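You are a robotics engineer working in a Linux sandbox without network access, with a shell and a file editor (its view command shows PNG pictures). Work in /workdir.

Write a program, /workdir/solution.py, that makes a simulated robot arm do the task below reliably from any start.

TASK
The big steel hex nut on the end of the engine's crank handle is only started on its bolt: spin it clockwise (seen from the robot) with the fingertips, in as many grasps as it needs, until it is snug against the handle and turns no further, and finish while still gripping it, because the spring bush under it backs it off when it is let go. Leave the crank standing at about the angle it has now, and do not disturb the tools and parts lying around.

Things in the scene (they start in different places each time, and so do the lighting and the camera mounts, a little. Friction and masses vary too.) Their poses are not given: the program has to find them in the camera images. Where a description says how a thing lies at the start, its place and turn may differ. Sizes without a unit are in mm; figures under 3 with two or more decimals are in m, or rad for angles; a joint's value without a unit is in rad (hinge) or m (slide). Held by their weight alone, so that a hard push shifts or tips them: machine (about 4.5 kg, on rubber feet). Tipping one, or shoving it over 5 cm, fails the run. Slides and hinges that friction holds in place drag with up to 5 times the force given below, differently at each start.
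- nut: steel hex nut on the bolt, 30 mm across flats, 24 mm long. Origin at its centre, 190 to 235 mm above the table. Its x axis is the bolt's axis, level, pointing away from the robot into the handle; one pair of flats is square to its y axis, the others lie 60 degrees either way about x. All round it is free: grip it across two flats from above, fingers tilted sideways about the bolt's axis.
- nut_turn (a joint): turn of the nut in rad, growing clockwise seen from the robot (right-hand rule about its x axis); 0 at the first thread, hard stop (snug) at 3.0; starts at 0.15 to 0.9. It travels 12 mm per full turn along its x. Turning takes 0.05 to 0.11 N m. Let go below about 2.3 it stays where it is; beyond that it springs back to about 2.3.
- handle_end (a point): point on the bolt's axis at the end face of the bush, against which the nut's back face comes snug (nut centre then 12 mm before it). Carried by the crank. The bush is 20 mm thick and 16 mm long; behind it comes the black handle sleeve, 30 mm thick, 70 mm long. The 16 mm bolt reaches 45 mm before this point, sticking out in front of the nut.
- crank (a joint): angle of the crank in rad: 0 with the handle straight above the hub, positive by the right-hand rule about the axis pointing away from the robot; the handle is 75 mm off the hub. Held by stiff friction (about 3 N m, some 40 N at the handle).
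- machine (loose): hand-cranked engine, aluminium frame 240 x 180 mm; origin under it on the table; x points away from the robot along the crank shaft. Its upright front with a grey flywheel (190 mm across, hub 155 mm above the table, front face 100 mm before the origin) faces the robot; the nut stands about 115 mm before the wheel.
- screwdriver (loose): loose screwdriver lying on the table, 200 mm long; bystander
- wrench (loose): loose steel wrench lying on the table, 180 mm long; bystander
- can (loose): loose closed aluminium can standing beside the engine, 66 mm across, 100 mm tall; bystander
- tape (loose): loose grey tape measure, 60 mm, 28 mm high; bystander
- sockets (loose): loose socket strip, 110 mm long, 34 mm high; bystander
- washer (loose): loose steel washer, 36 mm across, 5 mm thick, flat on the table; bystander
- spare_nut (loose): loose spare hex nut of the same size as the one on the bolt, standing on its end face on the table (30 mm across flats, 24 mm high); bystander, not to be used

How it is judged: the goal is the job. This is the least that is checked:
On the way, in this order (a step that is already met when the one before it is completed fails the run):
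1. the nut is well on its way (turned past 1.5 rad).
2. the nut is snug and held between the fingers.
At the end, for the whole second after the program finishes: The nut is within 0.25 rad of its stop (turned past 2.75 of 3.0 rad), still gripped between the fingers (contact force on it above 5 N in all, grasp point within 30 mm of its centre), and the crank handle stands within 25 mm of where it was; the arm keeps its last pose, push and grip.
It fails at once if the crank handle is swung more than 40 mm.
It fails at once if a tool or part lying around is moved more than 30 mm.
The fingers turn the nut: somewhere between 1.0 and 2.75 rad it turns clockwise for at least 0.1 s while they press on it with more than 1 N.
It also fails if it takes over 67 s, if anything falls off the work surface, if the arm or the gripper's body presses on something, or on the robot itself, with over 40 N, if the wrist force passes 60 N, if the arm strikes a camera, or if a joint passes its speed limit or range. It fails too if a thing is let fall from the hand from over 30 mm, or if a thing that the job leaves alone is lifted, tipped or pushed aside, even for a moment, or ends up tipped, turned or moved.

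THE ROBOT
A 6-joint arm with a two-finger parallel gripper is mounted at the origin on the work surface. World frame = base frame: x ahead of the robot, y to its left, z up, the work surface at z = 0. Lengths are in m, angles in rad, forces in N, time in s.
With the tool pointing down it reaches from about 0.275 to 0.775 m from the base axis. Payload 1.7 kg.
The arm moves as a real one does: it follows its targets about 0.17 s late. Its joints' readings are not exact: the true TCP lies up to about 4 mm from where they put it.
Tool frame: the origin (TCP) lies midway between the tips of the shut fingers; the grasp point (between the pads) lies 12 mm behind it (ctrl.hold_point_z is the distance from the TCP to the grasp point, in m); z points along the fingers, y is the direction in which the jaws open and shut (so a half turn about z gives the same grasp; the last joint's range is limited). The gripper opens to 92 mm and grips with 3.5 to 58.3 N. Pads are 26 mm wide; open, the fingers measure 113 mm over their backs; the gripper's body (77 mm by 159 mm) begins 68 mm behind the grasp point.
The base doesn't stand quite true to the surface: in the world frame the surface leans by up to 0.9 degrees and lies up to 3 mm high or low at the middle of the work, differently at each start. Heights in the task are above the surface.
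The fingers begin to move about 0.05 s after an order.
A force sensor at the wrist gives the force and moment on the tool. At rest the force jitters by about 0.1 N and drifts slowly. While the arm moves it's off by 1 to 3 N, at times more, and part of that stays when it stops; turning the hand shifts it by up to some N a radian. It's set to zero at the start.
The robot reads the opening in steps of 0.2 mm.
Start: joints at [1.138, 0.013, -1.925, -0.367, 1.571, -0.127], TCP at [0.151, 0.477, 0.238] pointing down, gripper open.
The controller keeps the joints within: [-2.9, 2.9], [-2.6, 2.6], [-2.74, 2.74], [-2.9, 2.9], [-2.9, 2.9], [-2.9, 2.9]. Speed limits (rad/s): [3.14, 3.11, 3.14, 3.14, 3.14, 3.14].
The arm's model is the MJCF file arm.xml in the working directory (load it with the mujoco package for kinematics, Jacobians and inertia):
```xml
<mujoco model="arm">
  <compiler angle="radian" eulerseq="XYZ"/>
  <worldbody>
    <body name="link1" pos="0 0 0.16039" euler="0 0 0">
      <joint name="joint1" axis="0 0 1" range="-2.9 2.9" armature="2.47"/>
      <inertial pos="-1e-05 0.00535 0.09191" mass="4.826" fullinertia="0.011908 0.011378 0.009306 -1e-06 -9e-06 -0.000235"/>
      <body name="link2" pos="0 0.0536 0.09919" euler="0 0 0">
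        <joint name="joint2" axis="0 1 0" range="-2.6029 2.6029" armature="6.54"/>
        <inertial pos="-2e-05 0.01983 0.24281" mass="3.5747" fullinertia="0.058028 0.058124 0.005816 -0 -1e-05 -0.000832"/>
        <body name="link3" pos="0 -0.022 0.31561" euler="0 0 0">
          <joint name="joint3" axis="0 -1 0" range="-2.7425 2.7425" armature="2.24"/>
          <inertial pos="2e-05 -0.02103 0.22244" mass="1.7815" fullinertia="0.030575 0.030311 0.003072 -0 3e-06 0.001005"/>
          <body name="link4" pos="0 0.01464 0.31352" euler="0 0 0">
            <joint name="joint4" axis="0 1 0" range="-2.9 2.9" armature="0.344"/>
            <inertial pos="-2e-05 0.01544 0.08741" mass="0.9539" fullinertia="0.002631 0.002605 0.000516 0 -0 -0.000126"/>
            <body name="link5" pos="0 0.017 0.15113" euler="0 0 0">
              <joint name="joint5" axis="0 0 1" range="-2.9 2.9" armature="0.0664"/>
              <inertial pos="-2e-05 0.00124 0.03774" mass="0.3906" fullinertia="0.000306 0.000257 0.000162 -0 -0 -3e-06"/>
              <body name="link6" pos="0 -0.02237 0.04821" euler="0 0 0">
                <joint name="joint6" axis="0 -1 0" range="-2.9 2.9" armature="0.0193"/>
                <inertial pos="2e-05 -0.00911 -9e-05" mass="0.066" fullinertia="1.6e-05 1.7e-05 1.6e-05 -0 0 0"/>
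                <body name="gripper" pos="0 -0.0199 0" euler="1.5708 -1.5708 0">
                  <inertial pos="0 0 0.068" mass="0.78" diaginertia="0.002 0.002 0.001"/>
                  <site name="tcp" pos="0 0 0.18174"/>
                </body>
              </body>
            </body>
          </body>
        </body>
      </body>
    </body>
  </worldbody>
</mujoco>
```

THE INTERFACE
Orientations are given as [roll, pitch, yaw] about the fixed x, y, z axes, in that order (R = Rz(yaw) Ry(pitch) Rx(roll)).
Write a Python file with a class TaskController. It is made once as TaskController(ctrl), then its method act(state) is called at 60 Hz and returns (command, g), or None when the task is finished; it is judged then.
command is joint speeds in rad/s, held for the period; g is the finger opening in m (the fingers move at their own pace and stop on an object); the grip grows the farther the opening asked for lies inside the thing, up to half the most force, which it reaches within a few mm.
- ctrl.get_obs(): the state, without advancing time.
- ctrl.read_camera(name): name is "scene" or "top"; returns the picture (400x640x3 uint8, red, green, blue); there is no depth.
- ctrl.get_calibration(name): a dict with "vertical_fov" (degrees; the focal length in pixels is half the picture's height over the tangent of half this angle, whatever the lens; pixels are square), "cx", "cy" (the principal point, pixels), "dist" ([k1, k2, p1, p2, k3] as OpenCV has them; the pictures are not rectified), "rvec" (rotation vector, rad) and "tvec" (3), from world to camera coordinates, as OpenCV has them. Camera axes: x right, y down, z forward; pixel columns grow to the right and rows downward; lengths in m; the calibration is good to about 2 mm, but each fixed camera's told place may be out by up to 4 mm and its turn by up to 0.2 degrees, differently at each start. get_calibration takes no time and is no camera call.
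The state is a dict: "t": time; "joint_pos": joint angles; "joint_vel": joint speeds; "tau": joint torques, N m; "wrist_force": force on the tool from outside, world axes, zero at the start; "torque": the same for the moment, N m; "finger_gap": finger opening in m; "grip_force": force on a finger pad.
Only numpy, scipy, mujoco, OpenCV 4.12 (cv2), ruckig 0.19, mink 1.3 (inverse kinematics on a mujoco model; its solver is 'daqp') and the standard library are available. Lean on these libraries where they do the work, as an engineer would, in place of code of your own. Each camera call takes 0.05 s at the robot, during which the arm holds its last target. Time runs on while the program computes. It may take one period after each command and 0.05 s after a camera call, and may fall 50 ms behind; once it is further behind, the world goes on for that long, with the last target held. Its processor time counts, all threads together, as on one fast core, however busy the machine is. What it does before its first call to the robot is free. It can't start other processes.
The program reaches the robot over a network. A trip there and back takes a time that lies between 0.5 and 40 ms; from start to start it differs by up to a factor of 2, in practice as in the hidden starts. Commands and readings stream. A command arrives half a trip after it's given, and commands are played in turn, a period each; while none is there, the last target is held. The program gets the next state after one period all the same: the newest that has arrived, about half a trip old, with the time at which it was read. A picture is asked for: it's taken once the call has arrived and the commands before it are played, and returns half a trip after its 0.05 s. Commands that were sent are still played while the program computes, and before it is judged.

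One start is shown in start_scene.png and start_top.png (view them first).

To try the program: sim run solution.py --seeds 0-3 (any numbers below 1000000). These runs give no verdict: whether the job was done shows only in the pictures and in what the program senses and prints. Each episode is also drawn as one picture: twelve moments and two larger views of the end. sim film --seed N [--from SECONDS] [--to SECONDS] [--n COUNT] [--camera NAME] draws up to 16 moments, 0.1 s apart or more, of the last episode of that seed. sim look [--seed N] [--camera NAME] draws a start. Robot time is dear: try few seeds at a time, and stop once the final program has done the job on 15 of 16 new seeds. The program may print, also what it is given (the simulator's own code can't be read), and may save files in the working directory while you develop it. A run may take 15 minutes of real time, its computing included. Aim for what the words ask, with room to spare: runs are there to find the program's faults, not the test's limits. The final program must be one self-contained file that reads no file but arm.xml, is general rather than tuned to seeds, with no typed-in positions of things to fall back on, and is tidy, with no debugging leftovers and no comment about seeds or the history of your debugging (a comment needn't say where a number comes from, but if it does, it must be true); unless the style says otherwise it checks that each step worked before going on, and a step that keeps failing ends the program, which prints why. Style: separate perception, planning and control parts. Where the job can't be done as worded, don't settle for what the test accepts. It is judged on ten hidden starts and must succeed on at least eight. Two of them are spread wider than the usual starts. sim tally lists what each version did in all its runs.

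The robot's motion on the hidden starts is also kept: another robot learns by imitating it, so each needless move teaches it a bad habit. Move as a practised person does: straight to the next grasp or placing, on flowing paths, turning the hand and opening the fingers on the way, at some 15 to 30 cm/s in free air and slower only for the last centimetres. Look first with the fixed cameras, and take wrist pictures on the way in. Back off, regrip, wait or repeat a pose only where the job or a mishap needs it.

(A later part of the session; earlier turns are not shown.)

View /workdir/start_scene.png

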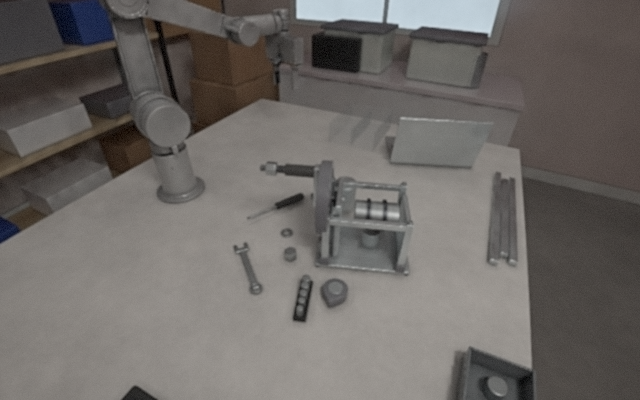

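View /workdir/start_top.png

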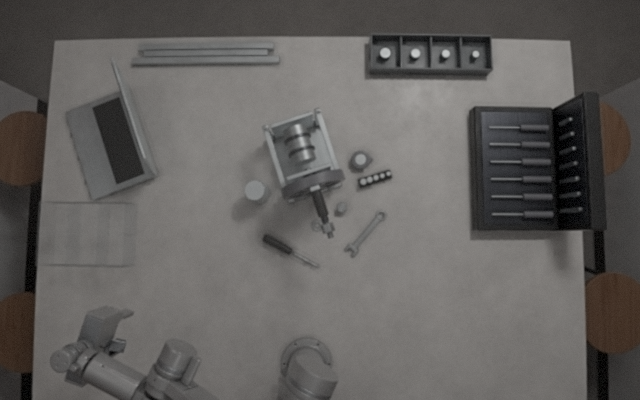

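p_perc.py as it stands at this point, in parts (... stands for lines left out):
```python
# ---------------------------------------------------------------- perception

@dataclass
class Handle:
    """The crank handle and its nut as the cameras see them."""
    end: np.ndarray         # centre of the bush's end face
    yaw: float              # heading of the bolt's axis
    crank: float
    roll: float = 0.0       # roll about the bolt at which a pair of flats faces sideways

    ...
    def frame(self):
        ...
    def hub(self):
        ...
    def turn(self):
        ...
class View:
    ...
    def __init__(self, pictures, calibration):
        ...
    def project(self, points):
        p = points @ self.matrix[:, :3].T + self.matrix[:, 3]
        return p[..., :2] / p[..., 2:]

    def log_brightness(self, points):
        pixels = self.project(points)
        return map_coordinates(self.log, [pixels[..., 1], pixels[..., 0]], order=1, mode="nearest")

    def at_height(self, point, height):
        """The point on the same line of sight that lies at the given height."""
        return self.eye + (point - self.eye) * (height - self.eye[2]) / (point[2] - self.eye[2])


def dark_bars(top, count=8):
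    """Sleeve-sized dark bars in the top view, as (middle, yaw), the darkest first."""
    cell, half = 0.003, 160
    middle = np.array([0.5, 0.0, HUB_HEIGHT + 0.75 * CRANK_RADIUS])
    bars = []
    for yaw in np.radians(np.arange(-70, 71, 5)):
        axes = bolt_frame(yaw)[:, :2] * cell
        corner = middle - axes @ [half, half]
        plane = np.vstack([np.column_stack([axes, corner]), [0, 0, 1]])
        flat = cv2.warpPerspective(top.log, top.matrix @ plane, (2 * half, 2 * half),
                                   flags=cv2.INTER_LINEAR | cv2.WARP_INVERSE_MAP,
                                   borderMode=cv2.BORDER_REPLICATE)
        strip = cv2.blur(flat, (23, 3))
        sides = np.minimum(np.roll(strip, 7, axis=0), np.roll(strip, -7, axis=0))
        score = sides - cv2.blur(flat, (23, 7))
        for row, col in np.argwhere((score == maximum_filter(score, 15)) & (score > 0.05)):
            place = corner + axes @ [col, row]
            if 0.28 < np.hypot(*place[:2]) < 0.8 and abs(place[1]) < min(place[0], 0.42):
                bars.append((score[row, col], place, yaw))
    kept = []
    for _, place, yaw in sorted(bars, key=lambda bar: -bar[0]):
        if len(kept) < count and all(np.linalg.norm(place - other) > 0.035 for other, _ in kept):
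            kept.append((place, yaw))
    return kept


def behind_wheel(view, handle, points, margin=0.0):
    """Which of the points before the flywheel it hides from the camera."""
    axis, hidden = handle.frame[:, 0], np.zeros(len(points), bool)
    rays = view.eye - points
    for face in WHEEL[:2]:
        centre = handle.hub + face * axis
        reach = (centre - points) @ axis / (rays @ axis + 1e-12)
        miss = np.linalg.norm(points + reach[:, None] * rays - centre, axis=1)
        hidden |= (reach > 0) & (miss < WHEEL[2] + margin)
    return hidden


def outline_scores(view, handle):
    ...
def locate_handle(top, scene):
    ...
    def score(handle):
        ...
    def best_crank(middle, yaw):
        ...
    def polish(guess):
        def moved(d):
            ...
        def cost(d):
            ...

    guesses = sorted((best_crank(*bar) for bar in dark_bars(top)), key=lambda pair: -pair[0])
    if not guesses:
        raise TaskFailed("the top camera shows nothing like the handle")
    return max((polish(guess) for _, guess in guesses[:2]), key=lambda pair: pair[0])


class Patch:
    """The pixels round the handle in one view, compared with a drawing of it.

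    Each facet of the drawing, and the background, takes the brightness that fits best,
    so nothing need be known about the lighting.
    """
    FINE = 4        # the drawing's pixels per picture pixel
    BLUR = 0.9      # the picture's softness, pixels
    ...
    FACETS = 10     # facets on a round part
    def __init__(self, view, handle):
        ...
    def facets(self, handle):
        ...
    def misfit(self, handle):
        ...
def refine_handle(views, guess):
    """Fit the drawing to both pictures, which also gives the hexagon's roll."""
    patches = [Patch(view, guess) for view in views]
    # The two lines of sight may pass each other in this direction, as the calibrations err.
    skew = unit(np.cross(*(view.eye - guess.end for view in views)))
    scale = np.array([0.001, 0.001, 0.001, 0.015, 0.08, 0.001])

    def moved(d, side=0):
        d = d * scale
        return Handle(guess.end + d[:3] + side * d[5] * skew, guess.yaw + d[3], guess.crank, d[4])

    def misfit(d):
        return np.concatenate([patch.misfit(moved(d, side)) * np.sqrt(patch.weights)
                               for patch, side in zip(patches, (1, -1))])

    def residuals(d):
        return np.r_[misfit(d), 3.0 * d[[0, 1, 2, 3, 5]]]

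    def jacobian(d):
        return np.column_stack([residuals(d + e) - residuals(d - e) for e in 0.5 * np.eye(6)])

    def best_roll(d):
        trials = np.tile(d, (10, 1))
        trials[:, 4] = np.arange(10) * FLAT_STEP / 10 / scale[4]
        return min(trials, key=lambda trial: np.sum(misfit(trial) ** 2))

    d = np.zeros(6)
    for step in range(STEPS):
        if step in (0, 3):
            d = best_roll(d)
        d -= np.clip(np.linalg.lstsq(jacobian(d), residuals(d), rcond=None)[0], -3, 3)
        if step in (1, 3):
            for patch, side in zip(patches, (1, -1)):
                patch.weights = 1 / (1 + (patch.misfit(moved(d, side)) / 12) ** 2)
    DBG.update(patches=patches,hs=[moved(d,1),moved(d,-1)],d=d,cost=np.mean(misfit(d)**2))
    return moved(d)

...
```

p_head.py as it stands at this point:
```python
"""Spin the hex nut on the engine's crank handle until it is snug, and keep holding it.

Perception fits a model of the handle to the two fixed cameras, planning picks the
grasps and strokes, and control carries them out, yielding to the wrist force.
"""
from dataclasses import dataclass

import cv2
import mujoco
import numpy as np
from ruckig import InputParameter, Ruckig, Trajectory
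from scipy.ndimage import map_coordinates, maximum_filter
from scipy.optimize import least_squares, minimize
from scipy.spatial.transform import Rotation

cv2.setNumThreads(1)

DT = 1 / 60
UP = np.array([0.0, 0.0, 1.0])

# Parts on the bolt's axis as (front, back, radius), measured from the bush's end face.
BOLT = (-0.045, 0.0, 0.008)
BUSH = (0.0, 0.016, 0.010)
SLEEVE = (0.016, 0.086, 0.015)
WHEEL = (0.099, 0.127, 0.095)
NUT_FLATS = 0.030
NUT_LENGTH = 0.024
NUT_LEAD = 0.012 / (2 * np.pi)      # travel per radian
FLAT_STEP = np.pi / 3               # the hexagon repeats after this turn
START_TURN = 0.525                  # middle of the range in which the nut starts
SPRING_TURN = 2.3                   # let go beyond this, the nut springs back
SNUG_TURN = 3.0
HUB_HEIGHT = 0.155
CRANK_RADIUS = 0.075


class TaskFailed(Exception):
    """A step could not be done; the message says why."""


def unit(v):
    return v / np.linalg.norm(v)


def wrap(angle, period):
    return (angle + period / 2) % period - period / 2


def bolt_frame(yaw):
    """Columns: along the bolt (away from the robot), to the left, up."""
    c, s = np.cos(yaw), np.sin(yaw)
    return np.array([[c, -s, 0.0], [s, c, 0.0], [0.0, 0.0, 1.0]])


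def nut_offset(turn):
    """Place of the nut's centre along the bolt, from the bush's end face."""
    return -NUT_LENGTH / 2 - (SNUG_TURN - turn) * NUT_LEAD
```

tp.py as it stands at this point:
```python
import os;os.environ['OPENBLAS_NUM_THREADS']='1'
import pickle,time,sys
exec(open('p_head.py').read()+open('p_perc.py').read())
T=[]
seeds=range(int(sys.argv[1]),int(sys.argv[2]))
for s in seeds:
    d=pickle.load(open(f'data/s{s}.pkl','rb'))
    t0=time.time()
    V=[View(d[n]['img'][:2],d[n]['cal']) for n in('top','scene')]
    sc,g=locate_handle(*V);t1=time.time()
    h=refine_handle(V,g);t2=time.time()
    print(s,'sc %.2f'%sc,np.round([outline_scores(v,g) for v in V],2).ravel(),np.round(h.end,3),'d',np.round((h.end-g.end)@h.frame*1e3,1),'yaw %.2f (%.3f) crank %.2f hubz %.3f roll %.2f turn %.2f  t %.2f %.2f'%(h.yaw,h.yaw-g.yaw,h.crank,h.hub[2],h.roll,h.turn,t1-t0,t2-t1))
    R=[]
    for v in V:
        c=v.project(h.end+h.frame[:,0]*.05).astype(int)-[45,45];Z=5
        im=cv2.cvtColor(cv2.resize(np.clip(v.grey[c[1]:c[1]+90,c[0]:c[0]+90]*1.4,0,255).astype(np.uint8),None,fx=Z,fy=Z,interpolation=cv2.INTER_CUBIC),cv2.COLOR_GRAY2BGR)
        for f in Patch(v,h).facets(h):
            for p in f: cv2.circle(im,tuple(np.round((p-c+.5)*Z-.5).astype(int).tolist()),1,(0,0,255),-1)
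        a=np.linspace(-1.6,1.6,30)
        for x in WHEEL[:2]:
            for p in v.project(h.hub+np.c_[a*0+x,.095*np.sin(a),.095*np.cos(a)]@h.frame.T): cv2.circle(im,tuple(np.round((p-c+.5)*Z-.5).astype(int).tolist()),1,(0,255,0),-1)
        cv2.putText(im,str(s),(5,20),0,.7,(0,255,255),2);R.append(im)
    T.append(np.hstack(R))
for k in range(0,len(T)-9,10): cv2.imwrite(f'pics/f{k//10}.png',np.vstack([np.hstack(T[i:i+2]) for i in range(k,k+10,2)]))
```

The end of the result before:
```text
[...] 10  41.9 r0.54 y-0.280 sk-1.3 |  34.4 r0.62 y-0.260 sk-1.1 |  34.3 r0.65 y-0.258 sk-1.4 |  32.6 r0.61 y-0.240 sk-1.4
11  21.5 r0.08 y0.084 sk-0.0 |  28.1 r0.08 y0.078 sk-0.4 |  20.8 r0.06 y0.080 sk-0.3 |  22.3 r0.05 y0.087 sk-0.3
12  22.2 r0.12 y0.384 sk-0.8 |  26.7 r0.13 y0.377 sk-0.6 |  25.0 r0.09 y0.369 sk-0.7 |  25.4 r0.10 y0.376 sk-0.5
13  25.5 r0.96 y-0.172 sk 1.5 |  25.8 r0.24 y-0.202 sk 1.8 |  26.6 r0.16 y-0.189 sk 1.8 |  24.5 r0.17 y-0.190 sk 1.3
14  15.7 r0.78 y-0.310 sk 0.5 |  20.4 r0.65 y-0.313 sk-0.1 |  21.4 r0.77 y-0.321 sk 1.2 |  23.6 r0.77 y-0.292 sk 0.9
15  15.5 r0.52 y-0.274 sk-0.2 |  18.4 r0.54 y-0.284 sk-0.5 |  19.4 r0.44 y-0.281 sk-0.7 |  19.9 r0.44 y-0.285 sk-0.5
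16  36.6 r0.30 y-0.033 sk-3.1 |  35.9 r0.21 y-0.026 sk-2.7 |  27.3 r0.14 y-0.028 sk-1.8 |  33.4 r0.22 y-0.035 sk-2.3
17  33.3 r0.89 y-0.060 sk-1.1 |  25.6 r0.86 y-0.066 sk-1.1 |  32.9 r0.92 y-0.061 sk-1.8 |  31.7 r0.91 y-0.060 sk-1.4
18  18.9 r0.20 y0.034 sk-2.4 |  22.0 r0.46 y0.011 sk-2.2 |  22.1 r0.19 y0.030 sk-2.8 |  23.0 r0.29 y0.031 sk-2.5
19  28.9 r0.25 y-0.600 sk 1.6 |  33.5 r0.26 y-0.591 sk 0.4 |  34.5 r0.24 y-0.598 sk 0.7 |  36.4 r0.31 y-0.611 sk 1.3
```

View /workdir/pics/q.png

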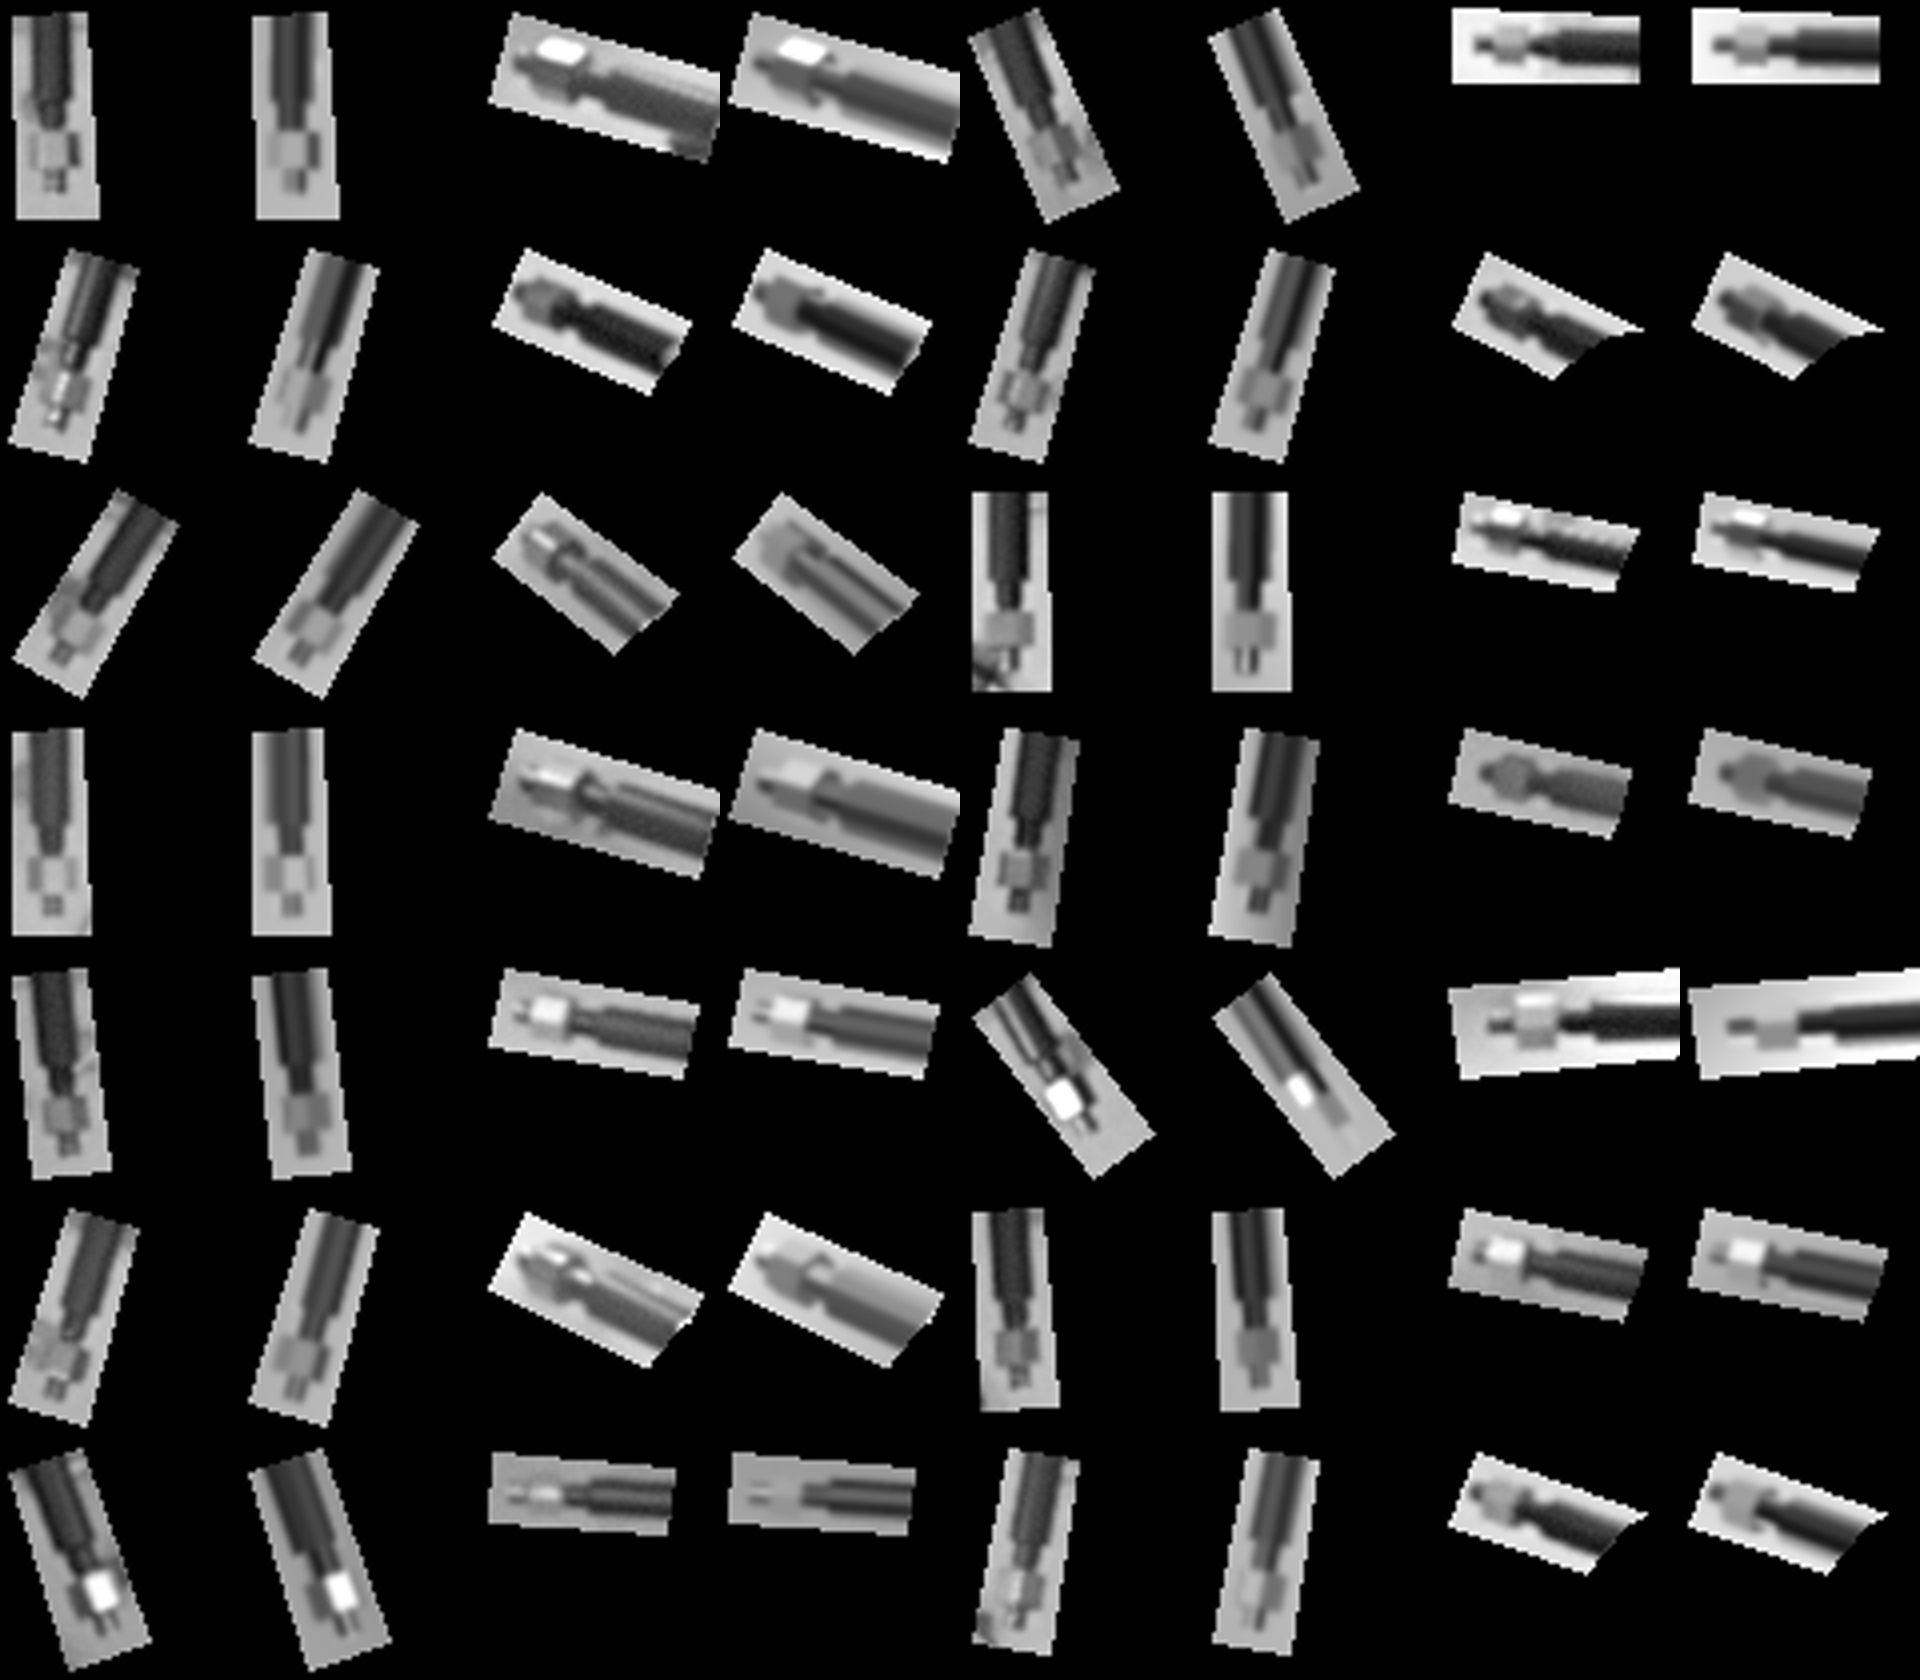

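```bash
cd /workdir; python - <<'E'
s=open('p_perc.py').read()
a=s.index("def behind_wheel");b=s.index("class Patch")
s=s[:a]+'''def outline_score(view, end, yaw, crank):
    """Contrast across the outlines of sleeve, bush and flywheel, for many poses at once."""
    step = 0.0035
    end, yaw, crank = end[:, None], yaw[:, None, None], crank[:, None, None]
    axis = np.cos(yaw) * [1, 0, 0] + np.sin(yaw) * [0, 1, 0]
    left = np.cross(UP, axis)
    hub = end + CRANK_RADIUS * (np.sin(crank) * left - np.cos(crank) * UP)

    def contrast(points, outward):
        outward = step * unit(outward)
        return view.log_brightness(points + outward) - view.log_brightness(points - outward)

    def flanks(spine, radius):
        across = unit(np.cross(axis, view.eye - spine[:, :1]))
        return np.array([contrast(spine + radius * side, side) for side in (across, -across)])

    along = np.r_[0.002, 0.007, 0.012, np.linspace(0.021, 0.081, 9)][:, None]
    spine = end + along * axis
    rays = view.eye - spine
    reach = (WHEEL[0] - along[:, 0]) / np.sum(rays * axis, axis=-1)
    miss = np.linalg.norm(spine + reach[..., None] * rays - hub - WHEEL[0] * axis, axis=-1)
    in_sight = (reach < 0) | (miss > WHEEL[2])
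    darker = flanks(spine, np.where(along < BUSH[1], BUSH[2], SLEEVE[2]))
    score = np.mean(np.tanh(darker / 0.5) * in_sight, axis=(0, 2))

    along = np.linspace(WHEEL[0] + 0.005, WHEEL[1] - 0.005, 3)[:, None]
    score += 0.5 * np.mean(np.tanh(flanks(hub + along * axis, WHEEL[2]) / 0.4), axis=(0, 2))
    angles = np.linspace(-1.6, 1.6, 19)[:, None]
    spokes = np.sin(angles) * left + np.cos(angles) * UP
    tangents = np.cos(angles) * left - np.sin(angles) * UP
    for face in WHEEL[:2]:
        rim = hub + face * axis + WHEEL[2] * spokes
        edge = contrast(rim, np.cross(tangents, view.eye - rim))
        score += 0.5 * np.mean(np.tanh(np.abs(edge) / 0.25), axis=1)
    return score


def skew_direction(views, point):
    """The direction in which the two lines of sight miss each other as the calibrations err."""
    return unit(np.cross(*(view.eye - point for view in views)))


def locate_handle(top, scene):
    """The handle's pose to a few millimetres, from the outlines in both views."""
    def poses(bar, along, across, rise, yaw, crank):
        middle, yaw = bar[0], bar[1] + yaw
        height = HUB_HEIGHT + rise + CRANK_RADIUS * np.cos(crank)
        place = top.eye + np.outer((height - top.eye[2]) / (middle[2] - top.eye[2]), middle - top.eye)
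        axis = np.column_stack([np.cos(yaw), np.sin(yaw), 0 * yaw])
        back = along - np.mean(SLEEVE[:2])
        return place + back[:, None] * axis + across[:, None] * np.cross(UP, axis), yaw, crank

    def cost(d, bar):
        end, yaw, crank = poses(bar, *d[:5])
        skew = np.outer(d[5], skew_direction((top, scene), bar[0]))
        return (0.02 * (d[2] / 0.005) ** 2 + 0.02 * (d[5] / 0.002) ** 2
                - outline_score(top, end + skew, yaw, crank)
                - outline_score(scene, end - skew, yaw, crank))

    grid = np.reshape(np.meshgrid([-0.012, -0.004, 0.004], 0, 0, [-0.06, 0, 0.06],
                                  np.linspace(-1.3, 1.3, 19), 0), (6, -1))
    bounds = [(-0.025, 0.02), (-0.006, 0.006), (-0.012, 0.012), (-0.2, 0.2), (-1.4, 1.4),
              (-0.005, 0.005)]
    for bar in sorted(dark_bars(top), key=lambda bar: cost(grid, bar).min())[:3]:
        fit = differential_evolution(cost, bounds, args=(bar,), popsize=16, maxiter=35, tol=0.003,
                                     polish=False, vectorized=True, updating="deferred", seed=0)
        if -fit.fun > LEAST_OUTLINE_SCORE:
            DBG['sc']=-fit.fun;DBG['x']=fit.x;DBG['c']=sorted(cost(grid,b).min() for b in dark_bars(top))[:2]
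            return Handle(*(value[0] for value in poses(bar, *fit.x[:5, None])))
    return None


'''+s[b:]
s=s.replace('''    def at_height(self, point, height):
        """The point on the same line of sight that lies at the given height."""
        return self.eye + (point - self.eye) * (height - self.eye[2]) / (point[2] - self.eye[2])

''','').replace("\n\ndef dark_bars","\n\n\ndef dark_bars").replace("\n\n\n\ndef","\n\n\ndef")
s=s.replace('''    # The two lines of sight may pass each other in this direction, as the calibrations err.
    skew = unit(np.cross(*(view.eye - guess.end for view in views)))''','''    skew = skew_direction(views, guess.end)''').replace("GAMMA=1\n","GAMMA=2.2\n")
s=s.replace("@dataclass\nclass Handle","LEAST_OUTLINE_SCORE = 2.0\n\n\n@dataclass\nclass Handle")
open('p_perc.py','w').write(s)
s=open('p_head.py').read()
s=s.replace("least_squares, minimize","differential_evolution").replace("np.linalg.norm(v)","np.linalg.norm(v, axis=-1, keepdims=True)")
open('p_head.py','w').write(s)
s=open('tp.py').read()
s=s.replace("sc,g=locate","g=locate").replace("'sc %.2f'%sc,np.round([outline_scores(v,g) for v in V],2).ravel()","'sc %.2f'%DBG['sc'],np.round(DBG['c'],1),np.round(DBG['x'][[0,1,2,3,5]]*1e3).astype(int),'sk %.1f'%DBG['d'][5]")
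open('tp.py','w').write(s)
E
python tp.py 0 20
```

View /workdir/pics/f0.png

```text
0 sc 2.95 [-2.6 -1.4] [-2  1  4 33  1] sk 2.4 [ 0.497 -0.117  0.221] d [0.7 0.1 1.4] yaw -0.01 (-0.040) crank 0.63 hubz 0.161 roll 0.44 turn 0.86  t 0.55 0.21
1 sc 2.90 [-2.6 -1.8] [ 10   1  -2 -47  -1] sk -0.6 [0.456 0.188 0.219] d [ 0.9 -0.5  0. ] yaw 0.37 (-0.016) crank -0.49 hubz 0.153 roll 0.05 turn 0.53  t 0.58 0.26
2 sc 3.48 [-3.1 -1.6] [  9   0   0 -17   1] sk 1.8 [0.493 0.015 0.23 ] d [ 0.9 -1.9  1.7] yaw -0.28 (0.001) crank 0.22 hubz 0.157 roll 0.09 turn 0.91  t 0.70 0.23
3 sc 3.23 [-2.6 -1.7] [11  2 -3  9 -1] sk -0.5 [ 0.464 -0.013  0.202] d [ 2.2 -0.2 -1.5] yaw -0.26 (-0.009) crank -0.82 hubz 0.151 roll 0.66 turn 0.43  t 0.69 0.27
4 sc 3.24 [-2.7 -1.6] [ 8  1  4 -1 -2] sk 1.0 [0.565 0.026 0.233] d [-3.1  0.3 -0.7] yaw -0.54 (-0.015) crank 0.14 hubz 0.159 roll 0.81 turn 0.67  t 0.70 0.27
5 sc 2.98 [-2.9 -1.7] [ 3  0 -5 57  2] sk 0.3 [0.502 0.228 0.206] d [-1.1  1.2 -0.7] yaw 0.02 (-0.037) crank -0.72 hubz 0.149 roll 0.75 turn 0.42  t 0.67 0.23
6 sc 3.15 [-2.9 -1.3] [  4   0   4 -67  -1] sk -0.5 [ 0.415 -0.168  0.201] d [-1.4  0.5 -0.7] yaw 0.01 (-0.015) crank 0.96 hubz 0.158 roll 0.73 turn 0.81  t 0.65 0.25
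7 sc 2.87 [-2.  -1.6] [17  3  3 12 -1] sk -2.5 [0.433 0.175 0.229] d [ 1.8 -1.1  1.7] yaw -0.09 (-0.011) crank -0.37 hubz 0.159 roll 0.41 turn 0.78  t 0.62 0.23
8 sc 3.22 [-3.  -1.3] [ 2  1 -4 52 -1] sk -1.6 [0.455 0.055 0.205] d [-0.3 -0.7 -1.2] yaw 0.12 (-0.015) crank 0.73 hubz 0.150 roll 0.13 turn 0.44  t 0.64 0.24
9 sc 2.84 [-2.1 -1.6] [ 13   5   2 -95   2] sk 2.9 [ 0.485 -0.051  0.226] d [ 0.9 -0.5  0.3] yaw 0.49 (-0.022) crank 0.42 hubz 0.157 roll 0.23 turn 0.85  t 0.70 0.25
10 sc 3.01 [-2.1 -1.4] [12  2  3  2 -2] sk -1.4 [ 0.489 -0.057  0.233] d [ 0.2  0.9 -0.1] yaw -0.26 (-0.001) crank 0.02 hubz 0.158 roll 0.52 turn 0.50  t 0.65 0.28
11 sc 3.35 [-3.  -1.5] [ 1  0 -4  0 -1] sk -0.1 [0.458 0.156 0.205] d [-0.1 -0.8 -0.7] yaw 0.08 (-0.009) crank -0.74 hubz 0.150 roll 0.09 turn 0.84  t 0.61 0.22
12 sc 3.01 [-2.8 -1.7] [  4   0  -2 -93   1] sk -0.9 [0.416 0.24  0.219] d [-1.1 -1.9 -1.5] yaw 0.39 (0.043) crank -0.46 hubz 0.151 roll 0.07 turn 0.53  t 0.68 0.22
13 sc 3.10 [-2.8 -1.5] [  3   0   0 102   2] sk 1.3 [0.566 0.099 0.208] d [ 0.7 -0.1  2.9] yaw -0.18 (-0.021) crank -0.84 hubz 0.158 roll 0.16 turn 1.00  t 0.60 0.25
14 sc 3.29 [-2.4 -1.5] [15  1 -1 70 -1] sk 1.0 [ 0.443 -0.108  0.226] d [-0.2  0.2  0.1] yaw -0.29 (-0.015) crank 0.26 hubz 0.154 roll 0.74 turn 0.48  t 0.46 0.17
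15 sc 3.15 [-2.1 -1.4] [18 -1 -2  5 -1] sk -0.0 [0.441 0.164 0.227] d [0.  0.1 0. ] yaw -0.29 (-0.030) crank 0.15 hubz 0.153 roll 0.60 turn 0.44  t 0.53 0.22
16 sc 3.40 [-2.5 -1.4] [ 12   0   2 -22  -3] sk -1.8 [ 0.49  -0.073  0.229] d [ 1.2 -0.1 -0.7] yaw -0.03 (-0.011) crank 0.24 hubz 0.157 roll 0.30 turn 0.06  t 0.53 0.21
17 sc 3.35 [-3.  -1.3] [ 1  2 -5 42 -1] sk -1.1 [ 0.474 -0.085  0.215] d [1.5 0.1 1.4] yaw -0.07 (-0.022) crank -0.57 hubz 0.152 roll 0.95 turn 0.47  t 0.62 0.23
18 sc 2.85 [-2.6 -1.4] [ -2   3  -1 -61  -1] sk -2.5 [0.479 0.071 0.198] d [-0.4 -0.4 -1.8] yaw 0.03 (0.004) crank 0.92 hubz 0.152 roll 0.48 turn 0.61  t 0.58 0.21
19 sc 3.10 [-2.1 -1.3] [ 20  -1   1 -49   0] sk 1.2 [0.553 0.23  0.227] d [ 1.  -1.3  1.9] yaw -0.60 (-0.029) crank -0.40 hubz 0.158 roll 0.29 turn 0.70  t 0.60 0.24
```

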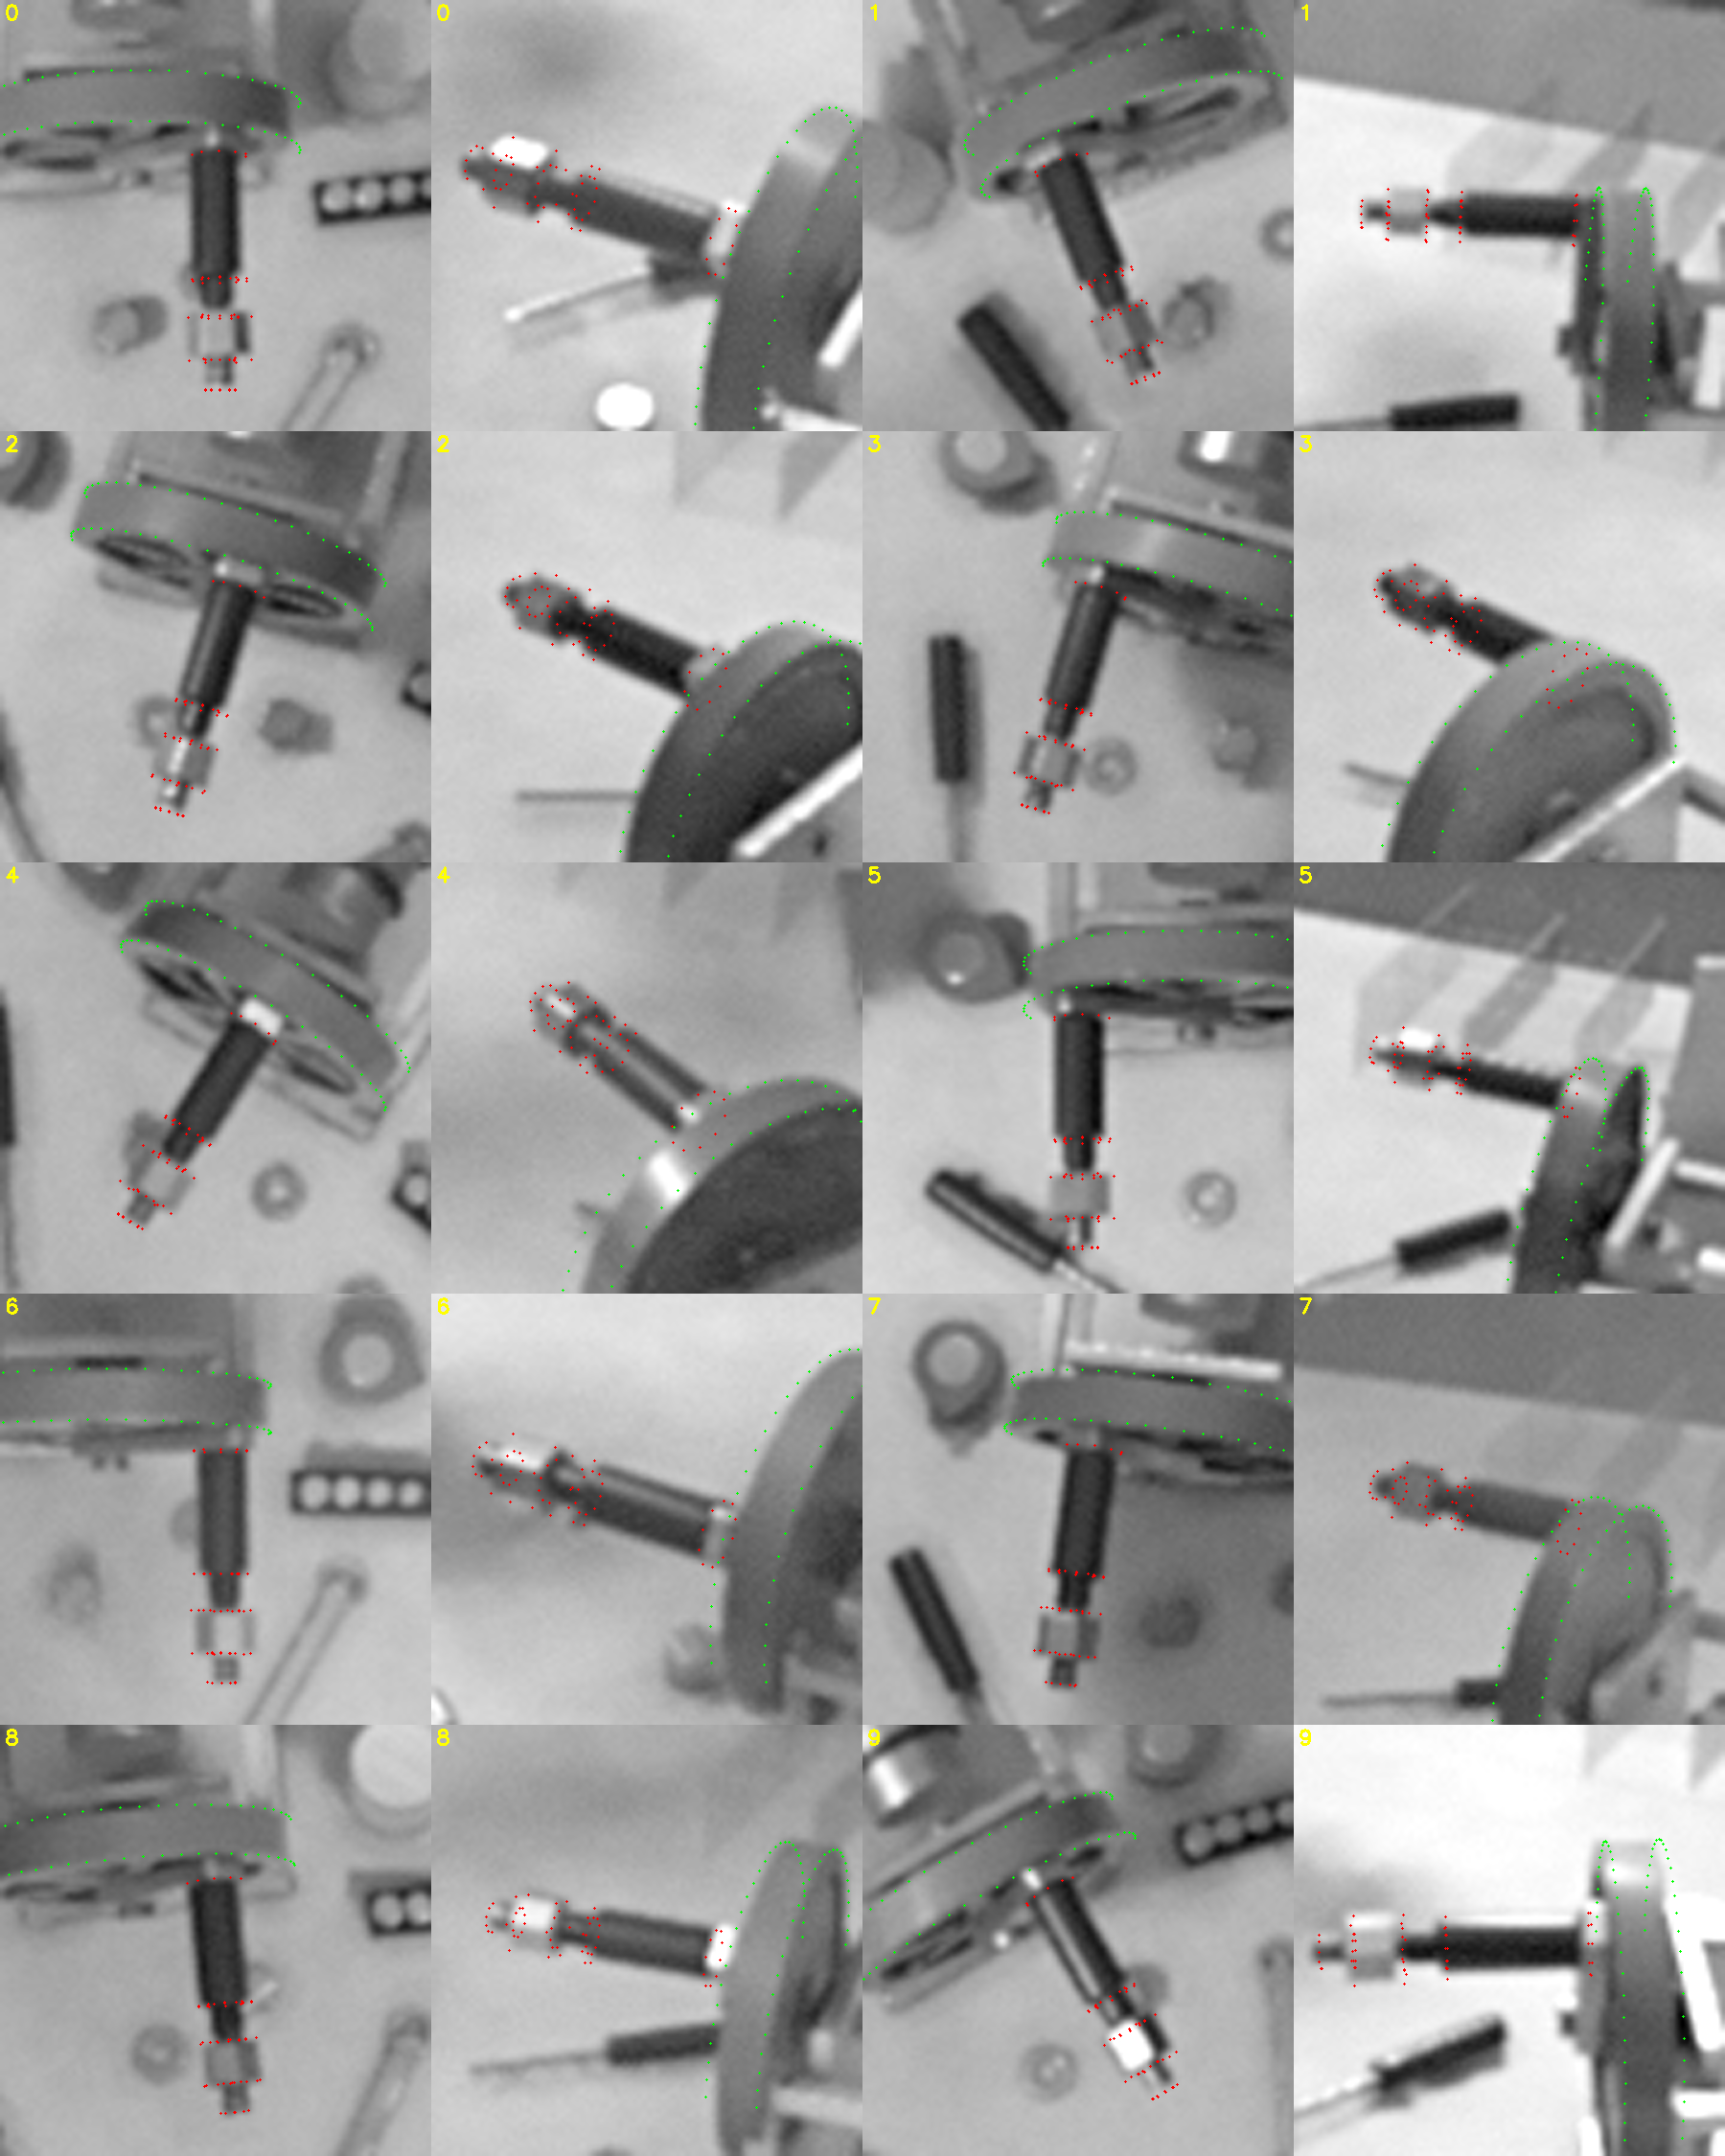

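```bash
cd /workdir; sed -i 's/\[-0.012, -0.004, 0.004\]/[0.0, 0.008, 0.016]/; s/(-0.025, 0.02), (-0.006, 0.006)/(-0.015, 0.032), (-0.008, 0.008)/' p_perc.py; cat > tk.py <<'E'
exec(open('p_head.py').read())
np.set_printoptions(precision=2,suppress=True,linewidth=160)
m=mujoco.MjModel.from_xml_path('arm.xml');d=mujoco.MjData(m)
def fk(q):
    d.qpos[:]=q;mujoco.mj_kinematics(m,d);mujoco.mj_comPos(m,d);J=np.zeros((6,6));mujoco.mj_jacSite(m,d,J[:3],J[3:],0);return d.site_xpos[0].copy(),d.site_xmat[0].reshape(3,3).copy(),J
q0=np.array([1.138,0.013,-1.925,-0.367,1.571,-0.127]);print(fk(q0)[:2])
def ik(q,p,R):
    q=q.copy()
    for i in range(100):
        P,Q,J=fk(q);e=np.r_[p-P,Rotation.from_matrix(R@Q.T).as_rotvec()];dq=J.T@np.linalg.solve(J@J.T+1e-5*np.eye(6),e);q+=dq*min(1,.2/abs(dq).max())
    return q,np.linalg.svd(J)[1][-1]
for p,yaw in(([.48,-.117,.22],0),([.54,.24,.227],-.6),([.40,.24,.22],.39),([.47,-.06,.226],.5),([.4,-.17,.2],0)):
  for sg in (1,-1)[:1+(yaw==0)]:
    print(p,yaw,sg)
    R0=np.diag([sg,-sg,-1.]);out=[]
    for dr in(-1,1):
        q=q0
        for a in range(0,91,15):
            R=bolt_frame(yaw)@Rotation.from_rotvec([np.radians(a*dr),0,0]).as_matrix()@R0
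            q,s=ik(q,p+R[:,2]*.0115,R);out.append((a*dr,q,round(s,3),d.xpos[4].copy(),d.xpos[5].copy()))
    for o in sorted(out,key=lambda o:o[0]):
        if abs(o[0]) not in(15,45):print(*o)
E
python tk.py
```

```text
(array([0.15, 0.48, 0.24]), array([[ 0.3 ,  0.95, -0.  ],
       [ 0.95, -0.3 , -0.  ],
       [-0.  , -0.  , -1.  ]]))
[0.48, -0.117, 0.22] 0 1
-90 [ 0.07  0.63 -1.25  1.26  0.07  1.57] 0.032 [0.48 0.08 0.42] [0.48 0.1  0.27]
-75 [ 0.05  0.31 -2.17 -0.72  0.27  0.2 ] 0.055 [0.29 0.06 0.31] [0.43 0.09 0.28]
-60 [ 0.01  0.24 -2.18 -0.84  0.52  0.02] 0.099 [0.28 0.05 0.33] [0.43 0.07 0.33]
-30 [-0.15  0.08 -2.13 -0.73  1.05 -0.18] 0.172 [0.28 0.   0.39] [ 0.43 -0.    0.4 ]
0 [-0.37  0.04 -2.01 -0.47  1.57 -0.37] 0.199 [ 0.29 -0.06  0.43] [ 0.44 -0.1   0.43]
0 [-0.37  0.04 -2.01 -0.47  1.57 -0.37] 0.199 [ 0.29 -0.06  0.43] [ 0.44 -0.1   0.43]
30 [-0.56  0.13 -1.8  -0.06  2.01 -0.62] 0.183 [ 0.31 -0.14  0.46] [ 0.44 -0.2   0.42]
60 [-0.67  0.4  -1.42  0.57  2.32 -1.01] 0.149 [ 0.36 -0.23  0.47] [ 0.45 -0.28  0.36]
75 [-0.7   0.64 -1.1   1.01  2.4  -1.27] 0.123 [ 0.41 -0.29  0.46] [ 0.47 -0.31  0.32]
90 [-0.71  1.   -0.61  1.54  2.43 -1.57] 0.072 [ 0.47 -0.34  0.42] [ 0.48 -0.33  0.27]
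[0.48, -0.117, 0.22] 0 -1
-90 [ 0.07  0.63 -1.25  1.26  0.07 -1.57] 0.032 [0.48 0.08 0.42] [0.48 0.1  0.27]
-75 [ 0.05  0.31 -2.17 -0.72  0.27 -2.94] 0.055 [0.29 0.06 0.31] [0.43 0.09 0.28]
-60 [ 0.01  0.24 -2.18 -0.84  0.52 -3.13] 0.099 [0.28 0.05 0.33] [0.43 0.07 0.33]
-30 [-0.15  0.08 -2.13 -0.73  1.05 -3.32] 0.172 [0.28 0.   0.39] [ 0.43 -0.    0.4 ]
0 [-0.37  0.04 -2.01 -0.47  1.57 -3.51] 0.199 [ 0.29 -0.06  0.43] [ 0.44 -0.1   0.43]
0 [-0.37  0.04 -2.01 -0.47  1.57 -3.51] 0.199 [ 0.29 -0.06  0.43] [ 0.44 -0.1   0.43]
30 [-0.56  0.13 -1.8  -0.06  2.01 -3.76] 0.183 [ 0.31 -0.14  0.46] [ 0.44 -0.2   0.42]
60 [-0.67  0.4  -1.42  0.57  2.32 -4.15] 0.149 [ 0.36 -0.23  0.47] [ 0.45 -0.28  0.36]
75 [-0.7   0.64 -1.1   1.01  2.4  -4.41] 0.123 [ 0.41 -0.29  0.46] [ 0.47 -0.31  0.32]
90 [-0.71  1.   -0.61  1.54  2.43 -4.71] 0.072 [ 0.47 -0.34  0.42] [ 0.48 -0.33  0.27]
[0.54, 0.24, 0.227] -0.6 1
-90 [0.48 1.39 0.08 1.79 1.08 1.55] 0.015 [0.52 0.32 0.4 ] [0.52 0.34 0.25]
-75 [0.47 1.32 0.08 1.59 1.09 1.42] 0.015 [0.51 0.32 0.44] [0.55 0.35 0.3 ]
-60 [0.46 1.25 0.08 1.38 1.14 1.3 ] 0.015 [0.51 0.3  0.48] [0.57 0.36 0.35]
-30 [ 0.41  0.64 -0.98  0.41  1.3   1.07] 0.112 [0.44 0.24 0.5 ] [0.56 0.31 0.43]
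0 [ 0.31  0.32 -1.65 -0.39  1.57  0.91] 0.175 [0.36 0.16 0.44] [0.49 0.23 0.44]
0 [ 0.31  0.32 -1.65 -0.39  1.57  0.91] 0.175 [0.36 0.16 0.44] [0.49 0.23 0.44]
30 [ 0.18  0.31 -2.06 -1.18  1.93  0.85] 0.196 [0.3  0.1  0.34] [0.44 0.14 0.39]
60 [ 0.06  0.75 -2.11 -2.1   2.33  1.  ] 0.173 [0.3  0.06 0.19] [0.4  0.09 0.3 ]
75 [ 0.02  1.08 -1.86 -2.51  2.48  1.22] 0.182 [0.34 0.05 0.1 ] [0.4  0.07 0.24]
90 [ 0.    1.37 -1.41 -2.78  2.54  1.57] 0.156 [0.42 0.05 0.03] [0.42 0.06 0.18]
[0.4, 0.24, 0.22] 0.39 1
-90 [ 0.82  0.81 -0.94  1.39  0.43  1.57] 0.101 [0.33 0.42 0.42] [0.32 0.44 0.27]
-75 [ 0.81  0.42 -1.5   0.64  0.49  1.05] 0.122 [0.26 0.34 0.44] [0.3  0.41 0.32]
-60 [ 0.77  0.23 -1.78  0.14  0.64  0.68] 0.134 [0.22 0.28 0.43] [0.3  0.38 0.35]
-30 [ 0.63  0.04 -2.01 -0.34  1.06  0.27] 0.176 [0.21 0.21 0.43] [0.32 0.31 0.41]
0 [ 0.4  -0.05 -2.09 -0.47  1.57  0.01] 0.202 [0.22 0.15 0.43] [0.36 0.22 0.43]
0 [ 0.4  -0.05 -2.09 -0.47  1.57  0.01] 0.202 [0.22 0.15 0.43] [0.36 0.22 0.43]
30 [ 0.17 -0.05 -2.11 -0.36  2.08 -0.25] 0.177 [0.25 0.09 0.43] [0.39 0.13 0.41]
60 [ 0.01  0.07 -1.97  0.1   2.51 -0.67] 0.138 [0.3  0.05 0.43] [0.43 0.07 0.35]
75 [-0.03  0.25 -1.73  0.58  2.65 -1.04] 0.136 [0.37 0.04 0.44] [0.45 0.05 0.32]
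90 [-0.04  0.61 -1.28  1.25  2.71 -1.57] 0.131 [0.48 0.03 0.42] [0.48 0.04 0.27]
[0.47, -0.06, 0.226] 0.5 1
-90 [ 0.17  1.34 -1.55 -2.89  0.33 -1.57] 0.155 [0.37 0.11 0.03] [0.37 0.13 0.18]
-75 [ 0.15  0.97 -2.16 -2.47  0.43 -0.95] 0.122 [0.25 0.08 0.12] [0.34 0.12 0.24]
-60 [ 0.1   0.55 -2.4  -1.97  0.65 -0.7 ] 0.108 [0.22 0.07 0.22] [0.34 0.1  0.31]
-30 [-0.07  0.02 -2.35 -1.1   1.14 -0.64] 0.151 [0.23 0.03 0.35] [0.37 0.04 0.4 ]
0 [-0.26 -0.04 -2.06 -0.45  1.57 -0.76] 0.201 [ 0.27 -0.03  0.44] [ 0.42 -0.05  0.44]
0 [-0.26 -0.04 -2.06 -0.45  1.57 -0.76] 0.201 [ 0.27 -0.03  0.44] [ 0.42 -0.05  0.44]
30 [-0.4   0.17 -1.65  0.17  1.89 -0.97] 0.176 [ 0.35 -0.1   0.49] [ 0.48 -0.14  0.43]
60 [-0.48  0.57 -1.09  0.87  2.07 -1.25] 0.126 [ 0.45 -0.18  0.5 ] [ 0.53 -0.21  0.37]
75 [-0.5   0.86 -0.69  1.28  2.12 -1.41] 0.083 [ 0.51 -0.23  0.47] [ 0.56 -0.23  0.33]
90 [-0.51  1.37  0.11  1.89  2.13 -1.57] 0.011 [ 0.55 -0.26  0.42] [ 0.56 -0.24  0.27]
[0.4, -0.17, 0.2] 0 1
-90 [-0.05  1.43 -1.43 -2.87  0.05 -1.57] 0.038 [0.4  0.03 0.  ] [0.4  0.04 0.15]
-75 [-0.07  0.62 -2.46 -1.76  0.27 -0.27] 0.045 [0.21 0.03 0.2 ] [0.35 0.04 0.24]
-60 [-0.12  0.31 -2.49 -1.44  0.54 -0.24] 0.075 [0.2  0.02 0.26] [0.35 0.02 0.3 ]
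-30 [-0.31 -0.04 -2.42 -0.98  1.08 -0.36] 0.137 [ 0.21 -0.02  0.35] [ 0.35 -0.05  0.38]
0 [-0.55 -0.12 -2.23 -0.54  1.57 -0.55] 0.19 [ 0.22 -0.08  0.41] [ 0.36 -0.14  0.41]
0 [-0.55 -0.12 -2.23 -0.54  1.57 -0.55] 0.19 [ 0.22 -0.08  0.41] [ 0.36 -0.14  0.41]
30 [-0.73  0.02 -1.94 -0.02  1.95 -0.81] 0.193 [ 0.25 -0.16  0.46] [ 0.37 -0.25  0.4 ]
60 [-0.84  0.35 -1.52  0.62  2.18 -1.15] 0.163 [ 0.31 -0.27  0.46] [ 0.38 -0.33  0.34]
75 [-0.87  0.59 -1.24  0.98  2.24 -1.36] 0.14 [ 0.34 -0.34  0.44] [ 0.39 -0.36  0.3 ]
90 [-0.88  0.88 -0.89  1.37  2.26 -1.57] 0.106 [ 0.39 -0.39  0.4 ] [ 0.4  -0.38  0.25]
[0.4, -0.17, 0.2] 0 -1
-90 [-0.05  1.43 -1.43 -2.87  0.05 -4.71] 0.038 [0.4  0.03 0.  ] [0.4  0.04 0.15]
-75 [-0.07  0.62 -2.46 -1.76  0.27 -3.41] 0.045 [0.21 0.03 0.2 ] [0.35 0.04 0.24]
-60 [-0.12  0.31 -2.49 -1.44  0.54 -3.39] 0.075 [0.2  0.02 0.26] [0.35 0.02 0.3 ]
-30 [-0.31 -0.04 -2.42 -0.98  1.08 -3.5 ] 0.137 [ 0.21 -0.02  0.35] [ 0.35 -0.05  0.38]
0 [-0.55 -0.12 -2.23 -0.54  1.57 -3.69] 0.19 [ 0.22 -0.08  0.41] [ 0.36 -0.14  0.41]
0 [-0.55 -0.12 -2.23 -0.54  1.57 -3.69] 0.19 [ 0.22 -0.08  0.41] [ 0.36 -0.14  0.41]
30 [-0.73  0.02 -1.94 -0.02  1.95 -3.95] 0.193 [ 0.25 -0.16  0.46] [ 0.37 -0.25  0.4 ]
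60 [-0.84  0.35 -1.52  0.62  2.18 -4.29] 0.163 [ 0.31 -0.27  0.46] [ 0.38 -0.33  0.34]
75 [-0.87  0.59 -1.24  0.98  2.24 -4.5 ] 0.14 [ 0.34 -0.34  0.44] [ 0.39 -0.36  0.3 ]
90 [-0.88  0.88 -0.89  1.37  2.26 -4.71] 0.106 [ 0.39 -0.39  0.4 ] [ 0.4  -0.38  0.25]
```

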